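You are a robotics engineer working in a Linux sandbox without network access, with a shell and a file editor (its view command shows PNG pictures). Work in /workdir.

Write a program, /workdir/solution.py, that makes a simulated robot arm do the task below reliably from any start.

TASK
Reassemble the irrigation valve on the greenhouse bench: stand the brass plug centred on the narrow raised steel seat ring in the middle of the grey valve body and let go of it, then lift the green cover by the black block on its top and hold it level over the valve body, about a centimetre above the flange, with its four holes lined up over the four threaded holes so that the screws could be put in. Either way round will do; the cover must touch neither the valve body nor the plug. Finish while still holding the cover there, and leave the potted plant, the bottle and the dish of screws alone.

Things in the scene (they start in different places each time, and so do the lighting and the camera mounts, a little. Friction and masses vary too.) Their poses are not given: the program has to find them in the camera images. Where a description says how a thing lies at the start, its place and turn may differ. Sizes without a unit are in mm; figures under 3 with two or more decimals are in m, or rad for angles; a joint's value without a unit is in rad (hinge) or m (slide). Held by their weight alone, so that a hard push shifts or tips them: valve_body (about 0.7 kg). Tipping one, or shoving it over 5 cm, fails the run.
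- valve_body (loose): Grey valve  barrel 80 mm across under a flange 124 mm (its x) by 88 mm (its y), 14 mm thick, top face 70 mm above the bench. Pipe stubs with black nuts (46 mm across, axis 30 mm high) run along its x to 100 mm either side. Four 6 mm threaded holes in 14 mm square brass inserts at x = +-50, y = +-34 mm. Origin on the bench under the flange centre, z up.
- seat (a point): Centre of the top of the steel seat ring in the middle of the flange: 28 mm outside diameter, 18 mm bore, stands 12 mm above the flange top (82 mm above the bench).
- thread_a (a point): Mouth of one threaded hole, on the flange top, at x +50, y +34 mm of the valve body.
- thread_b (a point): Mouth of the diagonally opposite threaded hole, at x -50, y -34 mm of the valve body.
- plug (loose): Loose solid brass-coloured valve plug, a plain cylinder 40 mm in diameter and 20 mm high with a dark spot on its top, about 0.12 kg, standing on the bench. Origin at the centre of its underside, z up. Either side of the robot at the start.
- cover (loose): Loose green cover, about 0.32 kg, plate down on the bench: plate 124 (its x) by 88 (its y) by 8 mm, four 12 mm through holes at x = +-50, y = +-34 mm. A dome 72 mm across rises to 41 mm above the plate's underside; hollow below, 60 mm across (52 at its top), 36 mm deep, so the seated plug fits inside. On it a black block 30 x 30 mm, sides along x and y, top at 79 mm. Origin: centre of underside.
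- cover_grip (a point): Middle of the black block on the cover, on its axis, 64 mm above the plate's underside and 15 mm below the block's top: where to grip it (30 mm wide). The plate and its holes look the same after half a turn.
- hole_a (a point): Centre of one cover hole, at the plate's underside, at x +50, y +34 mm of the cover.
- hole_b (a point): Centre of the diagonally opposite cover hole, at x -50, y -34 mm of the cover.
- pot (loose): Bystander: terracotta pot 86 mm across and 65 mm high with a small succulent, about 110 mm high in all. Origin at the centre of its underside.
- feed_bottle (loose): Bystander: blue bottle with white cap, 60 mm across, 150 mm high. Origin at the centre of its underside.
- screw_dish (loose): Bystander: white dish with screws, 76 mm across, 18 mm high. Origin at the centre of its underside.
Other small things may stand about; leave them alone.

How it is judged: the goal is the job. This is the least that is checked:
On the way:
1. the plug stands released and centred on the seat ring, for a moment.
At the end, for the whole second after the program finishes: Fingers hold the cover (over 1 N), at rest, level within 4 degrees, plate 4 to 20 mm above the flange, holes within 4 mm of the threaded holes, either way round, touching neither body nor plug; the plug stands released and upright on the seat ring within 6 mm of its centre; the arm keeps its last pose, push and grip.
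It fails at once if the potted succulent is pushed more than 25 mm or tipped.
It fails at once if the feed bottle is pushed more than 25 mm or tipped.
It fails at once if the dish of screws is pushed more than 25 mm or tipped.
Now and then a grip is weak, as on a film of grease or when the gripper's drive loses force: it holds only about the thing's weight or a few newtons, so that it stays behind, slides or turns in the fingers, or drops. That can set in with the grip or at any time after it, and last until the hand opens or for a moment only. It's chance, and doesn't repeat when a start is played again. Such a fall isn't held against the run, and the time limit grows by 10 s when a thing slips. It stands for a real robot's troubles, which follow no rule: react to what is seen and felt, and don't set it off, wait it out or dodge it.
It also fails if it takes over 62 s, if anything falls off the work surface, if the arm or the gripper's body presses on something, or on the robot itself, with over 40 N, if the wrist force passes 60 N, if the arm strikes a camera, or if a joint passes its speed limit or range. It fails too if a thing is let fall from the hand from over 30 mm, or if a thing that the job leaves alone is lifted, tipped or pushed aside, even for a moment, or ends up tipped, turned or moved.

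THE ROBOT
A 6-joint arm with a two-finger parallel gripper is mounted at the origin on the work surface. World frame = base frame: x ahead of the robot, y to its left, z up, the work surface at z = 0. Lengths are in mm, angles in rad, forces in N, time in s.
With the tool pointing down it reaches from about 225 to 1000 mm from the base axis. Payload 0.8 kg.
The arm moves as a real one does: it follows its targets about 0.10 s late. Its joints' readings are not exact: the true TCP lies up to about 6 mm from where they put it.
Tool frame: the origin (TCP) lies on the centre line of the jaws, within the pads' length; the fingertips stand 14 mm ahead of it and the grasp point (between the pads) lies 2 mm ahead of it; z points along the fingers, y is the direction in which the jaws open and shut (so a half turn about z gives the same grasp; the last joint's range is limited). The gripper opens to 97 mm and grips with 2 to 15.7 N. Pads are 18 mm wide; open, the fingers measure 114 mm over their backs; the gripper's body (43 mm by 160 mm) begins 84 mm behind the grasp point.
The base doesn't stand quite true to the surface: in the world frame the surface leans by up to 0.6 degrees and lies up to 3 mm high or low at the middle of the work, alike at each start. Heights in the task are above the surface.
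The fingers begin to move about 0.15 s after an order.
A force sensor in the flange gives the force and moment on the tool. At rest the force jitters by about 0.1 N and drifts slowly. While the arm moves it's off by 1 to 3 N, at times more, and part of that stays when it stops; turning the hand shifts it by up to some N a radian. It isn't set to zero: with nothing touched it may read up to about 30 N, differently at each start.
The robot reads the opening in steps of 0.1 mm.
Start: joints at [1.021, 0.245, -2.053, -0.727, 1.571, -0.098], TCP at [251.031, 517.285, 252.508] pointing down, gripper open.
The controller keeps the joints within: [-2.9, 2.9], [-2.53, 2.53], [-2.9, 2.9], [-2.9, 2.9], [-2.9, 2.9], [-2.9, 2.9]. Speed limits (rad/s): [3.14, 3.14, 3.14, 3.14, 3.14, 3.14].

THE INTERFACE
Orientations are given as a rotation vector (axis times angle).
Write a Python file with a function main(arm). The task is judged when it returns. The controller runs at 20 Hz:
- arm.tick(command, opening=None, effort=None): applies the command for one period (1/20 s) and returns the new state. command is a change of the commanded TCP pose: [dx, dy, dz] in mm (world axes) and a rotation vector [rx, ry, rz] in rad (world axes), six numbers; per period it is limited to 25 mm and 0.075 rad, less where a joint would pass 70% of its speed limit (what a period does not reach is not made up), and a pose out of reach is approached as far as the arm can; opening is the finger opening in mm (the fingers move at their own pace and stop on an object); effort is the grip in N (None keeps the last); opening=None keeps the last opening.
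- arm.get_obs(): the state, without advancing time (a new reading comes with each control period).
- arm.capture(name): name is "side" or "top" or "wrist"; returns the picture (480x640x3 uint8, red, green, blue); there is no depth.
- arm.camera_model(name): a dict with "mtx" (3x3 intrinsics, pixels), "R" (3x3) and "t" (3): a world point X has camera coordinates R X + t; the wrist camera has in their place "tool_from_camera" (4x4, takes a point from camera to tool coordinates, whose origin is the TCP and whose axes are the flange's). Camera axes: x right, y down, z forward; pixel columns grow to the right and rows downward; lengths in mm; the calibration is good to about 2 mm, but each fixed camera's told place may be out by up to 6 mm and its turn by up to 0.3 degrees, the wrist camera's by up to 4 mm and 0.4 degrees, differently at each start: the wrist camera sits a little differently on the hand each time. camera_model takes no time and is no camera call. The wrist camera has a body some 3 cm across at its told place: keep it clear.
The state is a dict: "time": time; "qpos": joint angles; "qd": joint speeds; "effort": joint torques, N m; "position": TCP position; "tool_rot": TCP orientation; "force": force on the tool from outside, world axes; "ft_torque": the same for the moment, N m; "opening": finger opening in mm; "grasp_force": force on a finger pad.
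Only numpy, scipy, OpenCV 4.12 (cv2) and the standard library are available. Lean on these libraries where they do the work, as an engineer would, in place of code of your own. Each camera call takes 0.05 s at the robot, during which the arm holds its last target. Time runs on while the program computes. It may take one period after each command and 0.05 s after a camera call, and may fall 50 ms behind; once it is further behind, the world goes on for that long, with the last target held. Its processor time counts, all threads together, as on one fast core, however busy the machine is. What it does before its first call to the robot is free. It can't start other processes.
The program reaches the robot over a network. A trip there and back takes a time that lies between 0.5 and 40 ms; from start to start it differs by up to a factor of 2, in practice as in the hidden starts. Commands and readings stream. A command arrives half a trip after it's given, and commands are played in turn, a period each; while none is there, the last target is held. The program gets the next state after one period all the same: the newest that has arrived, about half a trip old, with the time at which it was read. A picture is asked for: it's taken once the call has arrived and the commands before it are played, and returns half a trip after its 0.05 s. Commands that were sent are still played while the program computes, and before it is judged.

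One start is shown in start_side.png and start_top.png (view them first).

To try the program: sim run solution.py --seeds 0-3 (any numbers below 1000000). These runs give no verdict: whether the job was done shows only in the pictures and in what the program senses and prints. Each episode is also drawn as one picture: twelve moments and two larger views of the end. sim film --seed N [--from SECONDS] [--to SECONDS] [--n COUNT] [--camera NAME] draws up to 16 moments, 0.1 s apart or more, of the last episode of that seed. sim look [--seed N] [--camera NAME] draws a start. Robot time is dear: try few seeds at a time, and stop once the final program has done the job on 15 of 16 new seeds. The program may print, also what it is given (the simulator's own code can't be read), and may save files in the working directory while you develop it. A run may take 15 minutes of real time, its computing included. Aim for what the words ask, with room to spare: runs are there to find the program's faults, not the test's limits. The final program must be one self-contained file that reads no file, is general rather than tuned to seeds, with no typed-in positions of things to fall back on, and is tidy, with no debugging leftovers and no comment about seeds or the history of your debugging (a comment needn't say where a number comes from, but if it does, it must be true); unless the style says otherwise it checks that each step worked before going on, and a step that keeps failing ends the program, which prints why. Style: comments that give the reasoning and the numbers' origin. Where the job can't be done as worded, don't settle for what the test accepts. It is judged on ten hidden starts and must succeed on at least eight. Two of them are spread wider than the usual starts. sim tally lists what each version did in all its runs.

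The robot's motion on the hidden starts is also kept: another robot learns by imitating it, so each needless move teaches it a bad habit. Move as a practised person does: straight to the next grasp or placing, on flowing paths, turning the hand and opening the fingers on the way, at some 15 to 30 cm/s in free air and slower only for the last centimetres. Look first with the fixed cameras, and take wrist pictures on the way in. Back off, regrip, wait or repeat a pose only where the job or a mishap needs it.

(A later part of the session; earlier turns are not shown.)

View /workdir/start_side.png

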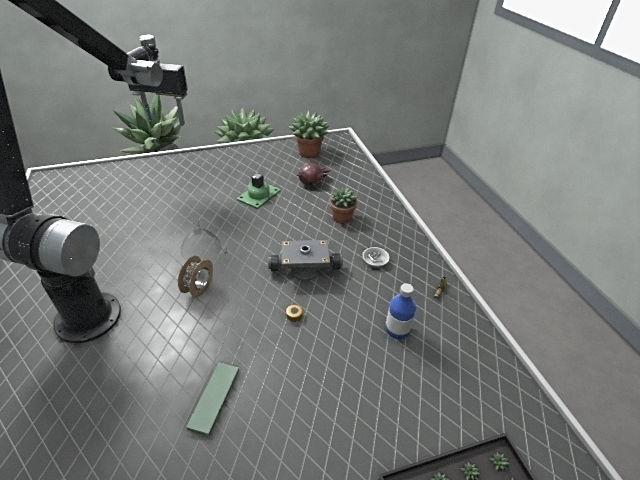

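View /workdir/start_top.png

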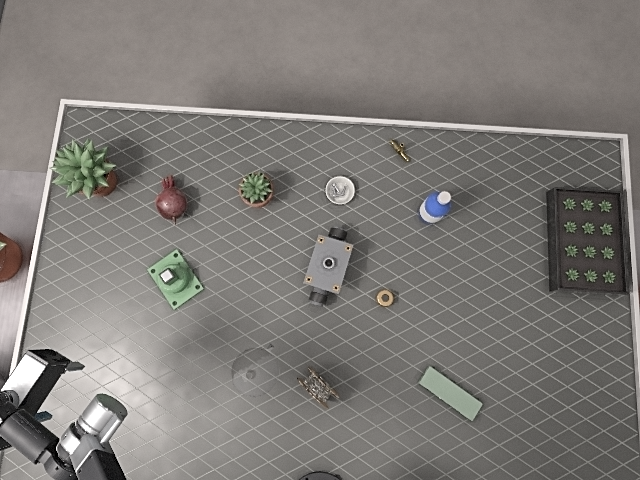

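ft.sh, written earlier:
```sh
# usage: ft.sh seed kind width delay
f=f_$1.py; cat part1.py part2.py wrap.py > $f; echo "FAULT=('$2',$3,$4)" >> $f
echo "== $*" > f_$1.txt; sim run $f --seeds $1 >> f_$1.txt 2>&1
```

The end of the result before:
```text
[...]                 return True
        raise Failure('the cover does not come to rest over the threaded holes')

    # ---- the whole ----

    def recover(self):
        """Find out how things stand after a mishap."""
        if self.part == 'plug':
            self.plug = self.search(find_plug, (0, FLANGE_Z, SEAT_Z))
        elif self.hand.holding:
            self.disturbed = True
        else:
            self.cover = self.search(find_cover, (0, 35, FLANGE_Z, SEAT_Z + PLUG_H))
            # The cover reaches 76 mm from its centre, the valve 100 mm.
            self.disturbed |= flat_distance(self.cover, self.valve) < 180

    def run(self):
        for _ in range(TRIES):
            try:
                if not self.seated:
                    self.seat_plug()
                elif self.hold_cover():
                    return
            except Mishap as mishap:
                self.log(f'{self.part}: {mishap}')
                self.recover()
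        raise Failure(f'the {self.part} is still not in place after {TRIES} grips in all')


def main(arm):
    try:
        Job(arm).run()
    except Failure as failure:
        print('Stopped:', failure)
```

```bash
cd /workdir; sim run solution.py --seeds 2000-2007 | grep -v printed
```

```text
seed 2000: ran (14.8 s, 0.12 s of it while the program computed)
  peaks (forces smoothed over 0.04 s; joint_speed as a share of its limit): {'wrist_N': 8.37, 'joint_speed': 0.31}
      7.5 s  the plug stands 1.3 mm from the centre of the seat
     13.5 s  the cover is held 11.8 mm above the flange, its holes within 0.6 mm
seed 2001: ran (13.29 s, 0.09 s of it while the program computed)
  peaks (forces smoothed over 0.04 s; joint_speed as a share of its limit): {'wrist_N': 6.5, 'joint_speed': 0.52}
      6.1 s  the plug stands 0.3 mm from the centre of the seat
     12.0 s  the cover is held 11.9 mm above the flange, its holes within 0.6 mm
seed 2002: ran (13.78 s, 0.08 s of it while the program computed)
  peaks (forces smoothed over 0.04 s; joint_speed as a share of its limit): {'wrist_N': 10.78, 'joint_speed': 0.38}
      6.1 s  the plug stands 0.8 mm from the centre of the seat
     12.5 s  the cover is held 11.7 mm above the flange, its holes within 0.5 mm
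seed 2003: ran (15.52 s, 0.11 s of it while the program computed)
  peaks (forces smoothed over 0.04 s; joint_speed as a share of its limit): {'wrist_N': 9.45, 'joint_speed': 0.46}
      8.7 s  the plug stands 0.6 mm from the centre of the seat
     14.2 s  the cover is held 11.7 mm above the flange, its holes within 0.7 mm
seed 2004: ran (14.42 s, 0.07 s of it while the program computed)
  peaks (forces smoothed over 0.04 s; joint_speed as a share of its limit): {'wrist_N': 8.25, 'joint_speed': 0.28}
      6.3 s  the plug stands 1.5 mm from the centre of the seat
     13.1 s  the cover is held 11.8 mm above the flange, its holes within 0.8 mm
seed 2005: ran (16.47 s, 0.06 s of it while the program computed)
  peaks (forces smoothed over 0.04 s; joint_speed as a share of its limit): {'wrist_N': 10.69, 'joint_speed': 0.5}
      8.4 s  the plug stands 1.0 mm from the centre of the seat
     15.2 s  the cover is held 11.6 mm above the flange, its holes within 0.6 mm
seed 2006: ran (15.02 s, 0.07 s of it while the program computed)
  peaks (forces smoothed over 0.04 s; joint_speed as a share of its limit): {'wrist_N': 8.09, 'joint_speed': 0.47}
      7.4 s  the plug stands 0.9 mm from the centre of the seat
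     13.7 s  the cover is held 11.7 mm above the flange, its holes within 0.5 mm
seed 2007: ran (15.13 s, 0.08 s of it while the program computed)
  peaks (forces smoothed over 0.04 s; joint_speed as a share of its limit): {'wrist_N': 14.93, 'joint_speed': 0.5}
      7.9 s  the plug stands 0.9 mm from the centre of the seat
     13.8 s  the cover is held 11.5 mm above the flange, its holes within 0.5 mm
seed 2000 drawn, picture: /workdir/pics/film_47_2000.png
seed 2001 drawn, picture: /workdir/pics/film_47_2001.png
seed 2002 drawn, picture: /workdir/pics/film_47_2002.png
seed 2003 drawn, picture: /workdir/pics/film_47_2003.png
seed 2004 drawn, picture: /workdir/pics/film_47_2004.png
seed 2005 drawn, picture: /workdir/pics/film_47_2005.png
seed 2006 drawn, picture: /workdir/pics/film_47_2006.png
seed 2007 drawn, picture: /workdir/pics/film_47_2007.png
8 run
```

```bash
cd /workdir; sim run solution.py --seeds 2008-2015 | grep -v -e printed -e drawn; python3 - <<'E'
import cv2,glob,numpy as np
F=[sorted(glob.glob(f'pics/film_*_{s}.png'))[-1] for s in range(2000,2016)]
I=[cv2.imread(f) for f in F]
T=[cv2.resize(i[675+70:675+370,150:450],(480,480),interpolation=cv2.INTER_CUBIC) for i in I]
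cv2.imwrite('m.png',np.vstack([np.hstack(T[i:i+4]) for i in range(0,16,4)]))
# first and last side frames, to see whether anything else moved
T=[np.hstack([i[30:225,60:300],i[480:675,960:1200]]) for i in I]
cv2.imwrite('m2.png',np.vstack([np.hstack(T[i:i+4]) for i in range(0,16,4)]))
E
```

View /workdir/m.png

View /workdir/m2.png

```text
seed 2008: ran (12.64 s, 0.09 s of it while the program computed)
  peaks (forces smoothed over 0.04 s; joint_speed as a share of its limit): {'wrist_N': 7.5, 'joint_speed': 0.41}
      6.4 s  the plug stands 0.2 mm from the centre of the seat
     11.3 s  the cover is held 11.7 mm above the flange, its holes within 0.5 mm
seed 2009: ran (15.56 s, 0.15 s of it while the program computed)
  peaks (forces smoothed over 0.04 s; joint_speed as a share of its limit): {'wrist_N': 8.68, 'joint_speed': 0.29}
      3.8 s  plug: it slipped out of the fingers
      9.1 s  the plug stands 1.0 mm from the centre of the seat
     14.2 s  the cover is held 11.6 mm above the flange, its holes within 0.5 mm
seed 2010: ran (14.93 s, 0.08 s of it while the program computed)
  peaks (forces smoothed over 0.04 s; joint_speed as a share of its limit): {'wrist_N': 10.02, 'joint_speed': 0.27}
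      8.2 s  the plug stands 0.8 mm from the centre of the seat
     13.6 s  the cover is held 11.5 mm above the flange, its holes within 0.6 mm
seed 2011: ran (14.68 s, 0.08 s of it while the program computed)
  peaks (forces smoothed over 0.04 s; joint_speed as a share of its limit): {'wrist_N': 6.96, 'joint_speed': 0.26}
      7.5 s  the plug stands 1.0 mm from the centre of the seat
     13.4 s  the cover is held 11.9 mm above the flange, its holes within 0.7 mm
seed 2012: ran (13.84 s, 0.06 s of it while the program computed)
  peaks (forces smoothed over 0.04 s; joint_speed as a share of its limit): {'wrist_N': 7.02, 'joint_speed': 0.24}
      6.8 s  the plug stands 1.0 mm from the centre of the seat
     12.5 s  the cover is held 11.7 mm above the flange, its holes within 0.6 mm
seed 2013: ran (12.85 s)
  peaks (forces smoothed over 0.04 s; joint_speed as a share of its limit): {'wrist_N': 11.41, 'joint_speed': 0.44}
      6.7 s  the plug stands 1.4 mm from the centre of the seat
     11.5 s  the cover is held 11.6 mm above the flange, its holes within 0.6 mm
seed 2014: ran (14.34 s, 0.06 s of it while the program computed)
  peaks (forces smoothed over 0.04 s; joint_speed as a share of its limit): {'wrist_N': 13.23, 'joint_speed': 0.42}
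      7.5 s  the plug stands 0.5 mm from the centre of the seat
     13.0 s  the cover is held 11.6 mm above the flange, its holes within 0.5 mm
seed 2015: ran (14.42 s, 0.07 s of it while the program computed)
  peaks (forces smoothed over 0.04 s; joint_speed as a share of its limit): {'wrist_N': 7.92, 'joint_speed': 0.22}
      7.5 s  the plug stands 0.9 mm from the centre of the seat
     13.1 s  the cover is held 11.7 mm above the flange, its holes within 0.9 mm
8 run
```

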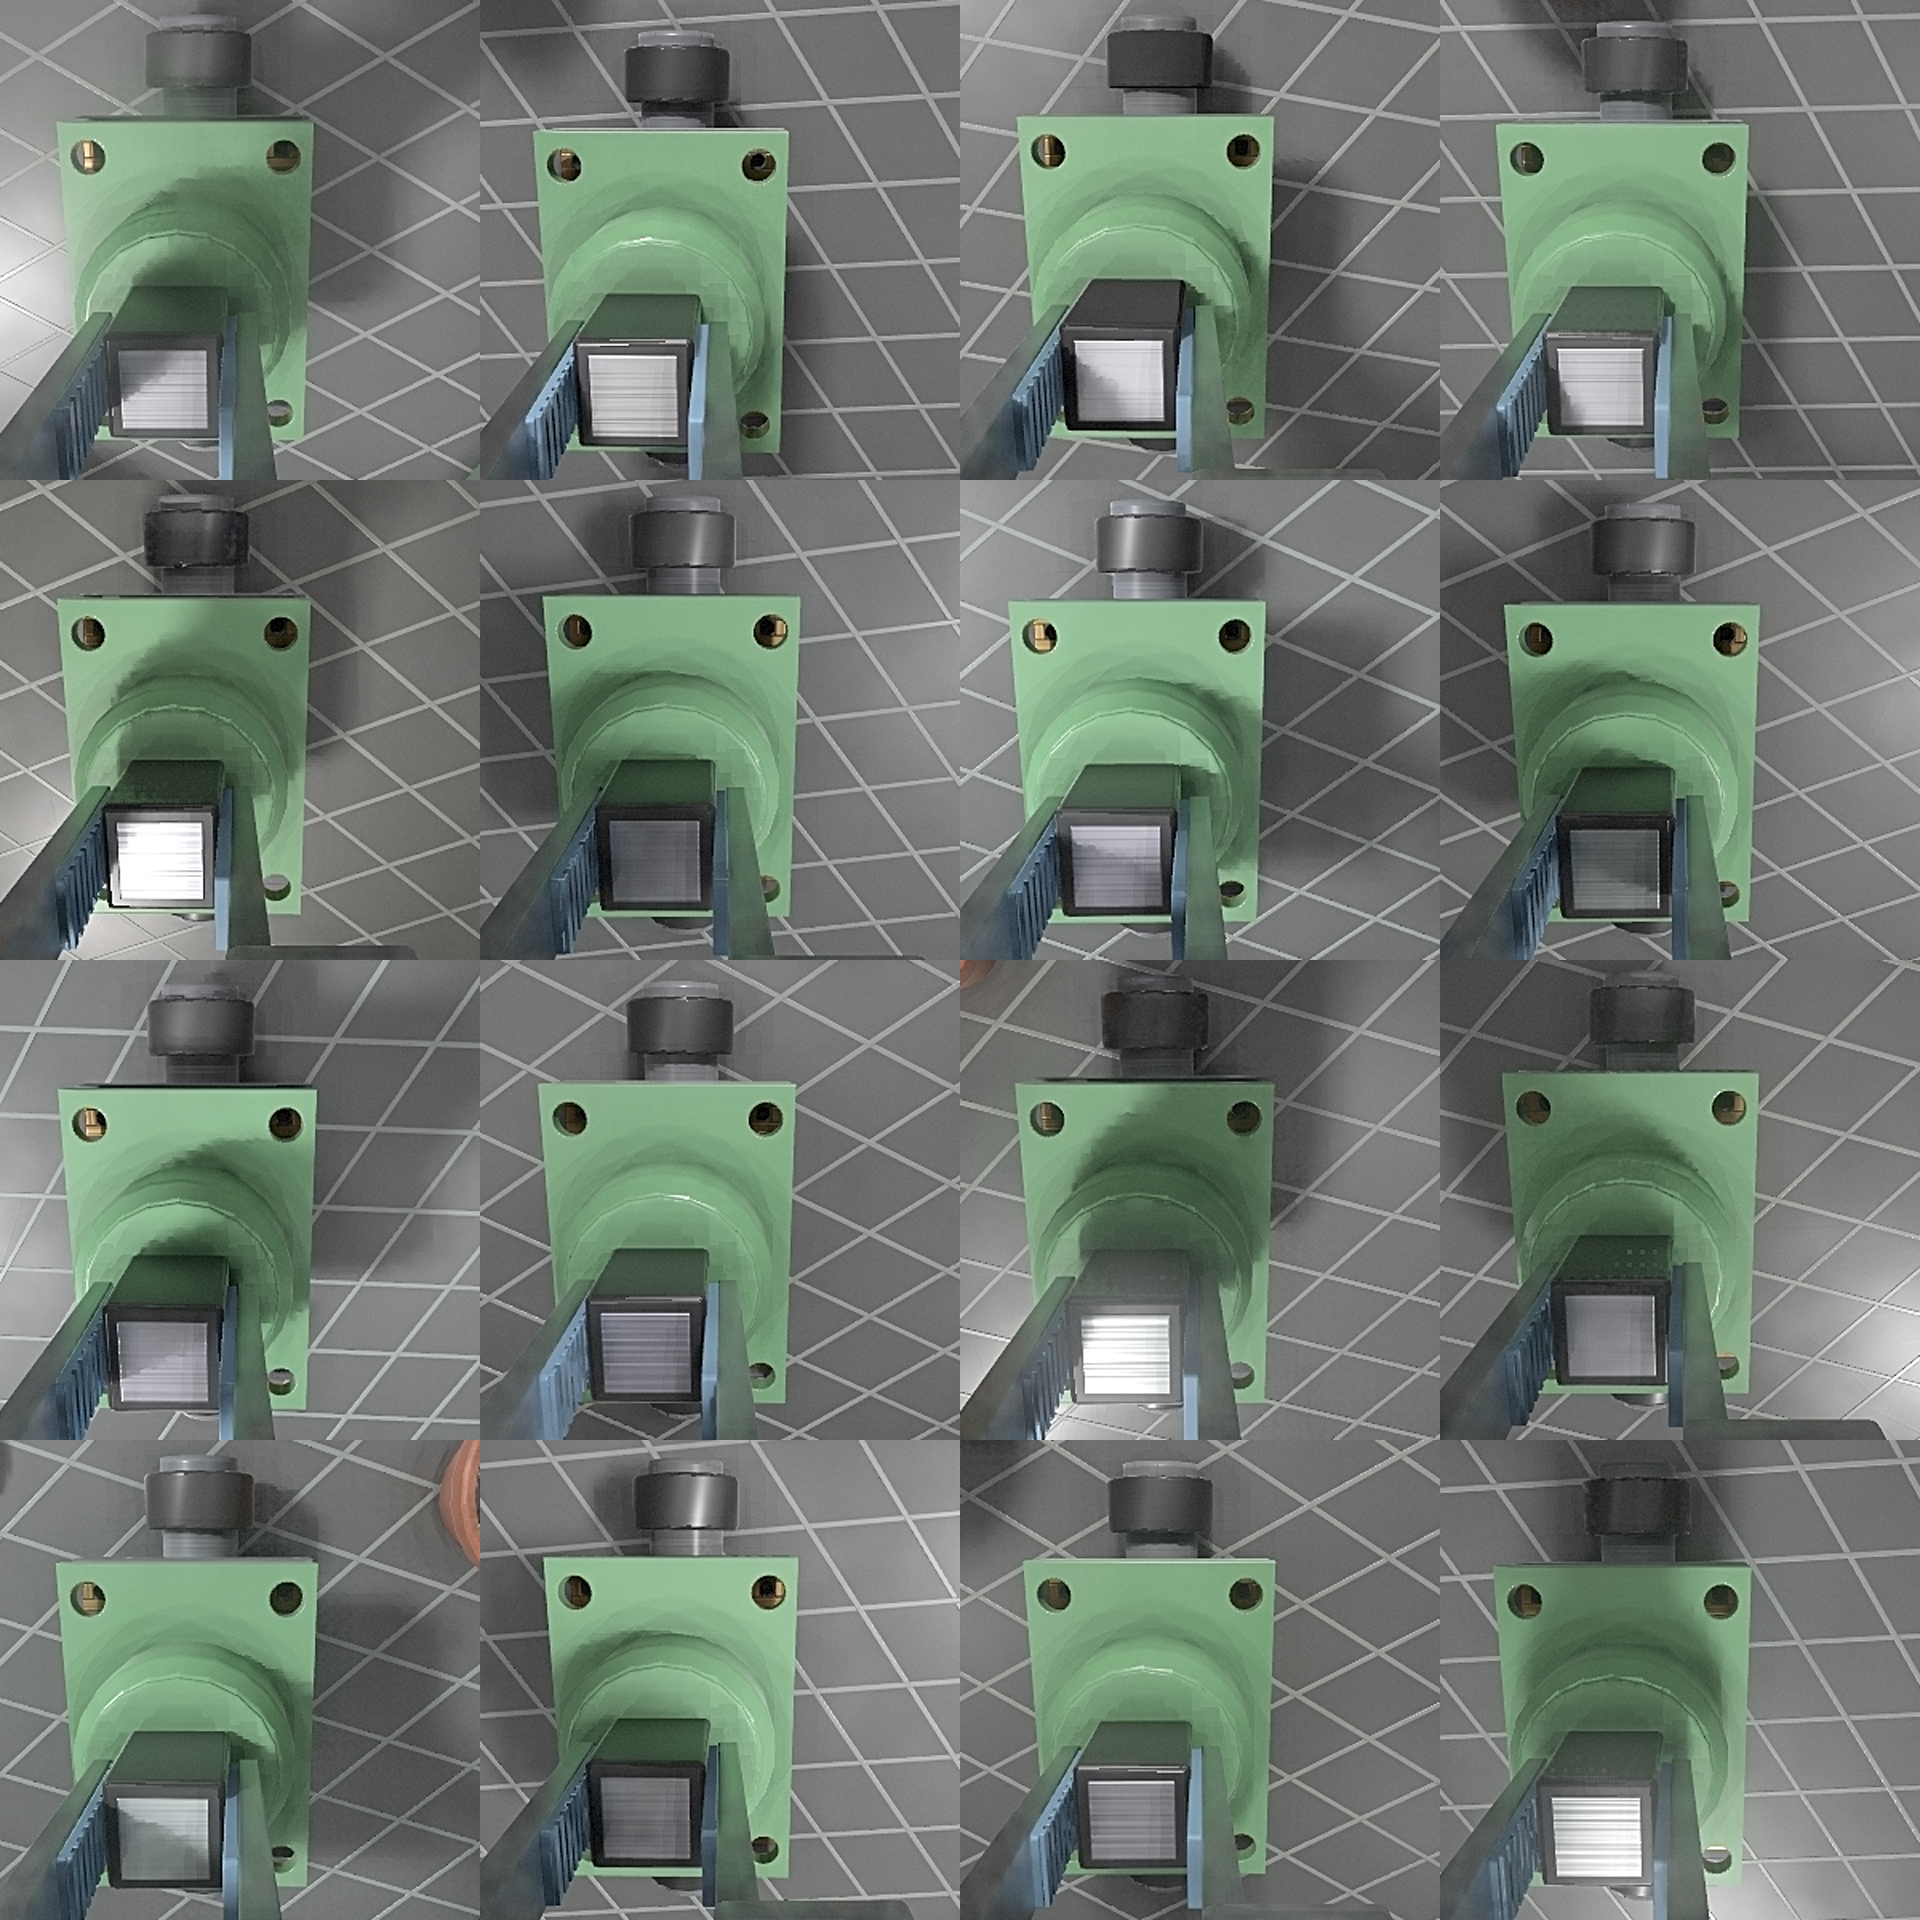

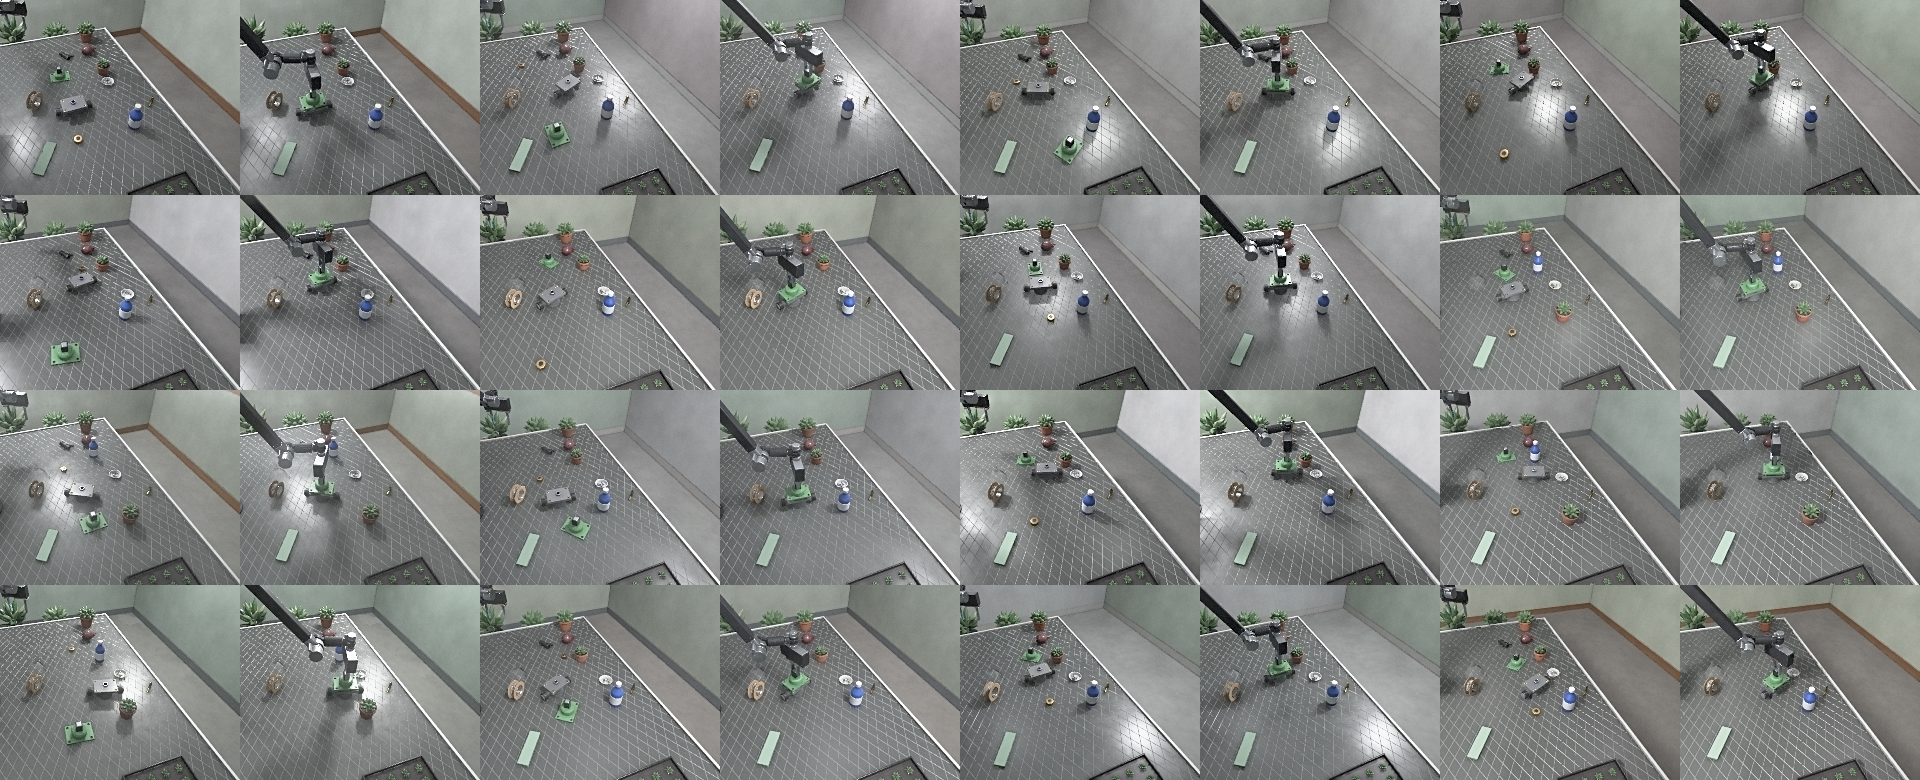

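```bash
cd /workdir; mkdir -p dev; mv coarse.py probe*.py part?.py wrap.py dev.py dev0.py f_* ft.sh t?.py tr.py v.py ov*.py m.png m2.png d looks dev/; rm -rf __pycache__; grep -n -i -e DBG -e seed -e 'open(' solution.py; sim tally solution.py | tail -25; ls
```

```text
versions 1-6: 27 runs
version 7, f_15.py: 1 runs, on seeds 15; peak wrist force 14 N, highest fall 0 mm, largest shift of a thing to be left alone 0 mm
version 8, f_16.py: 1 runs, on seeds 16; peak wrist force 2 N, highest fall 33 mm, largest shift of a thing to be left alone 0 mm
version 9, f_17.py: 1 runs, on seeds 17; peak wrist force 12 N, highest fall 60 mm, largest shift of a thing to be left alone 0 mm
version 10, f_18.py: 1 runs, on seeds 18; peak wrist force 9 N, highest fall 76 mm, largest shift of a thing to be left alone 0 mm
version 11, f_19.py: 1 runs, on seeds 19; peak wrist force 10 N, highest fall 0 mm, largest shift of a thing to be left alone 0 mm
version 12, f_20.py: 1 runs, on seeds 20; peak wrist force 9 N, highest fall 78 mm, largest shift of a thing to be left alone 0 mm
version 13, f_21.py: 1 runs, on seeds 21; peak wrist force 9 N, highest fall 23 mm, largest shift of a thing to be left alone 0 mm
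version 14, f_22.py: 1 runs, on seeds 22; peak wrist force 11 N, highest fall 0 mm, largest shift of a thing to be left alone 0 mm
version 15, dev.py: 2 runs, on seeds 124,137; peak wrist force 11 N, highest fall 0 mm, largest shift of a thing to be left alone 0 mm
version 16, f_106.py: 1 runs, on seeds 106; peak wrist force 8 N, highest fall 38 mm, largest shift of a thing to be left alone 0 mm
version 17, f_135.py: 1 runs, on seeds 135; peak wrist force 15 N, highest fall 28 mm, largest shift of a thing to be left alone 0 mm
version 18, solution.py as it stands: 16 runs, on seeds 2000-2015; peak wrist force 15 N, highest fall 0 mm, largest shift of a thing to be left alone 0 mm
dev
pics
solution.py
start_side.png
start_top.png
mv: cannot stat 'tr.py': No such file or directory
```

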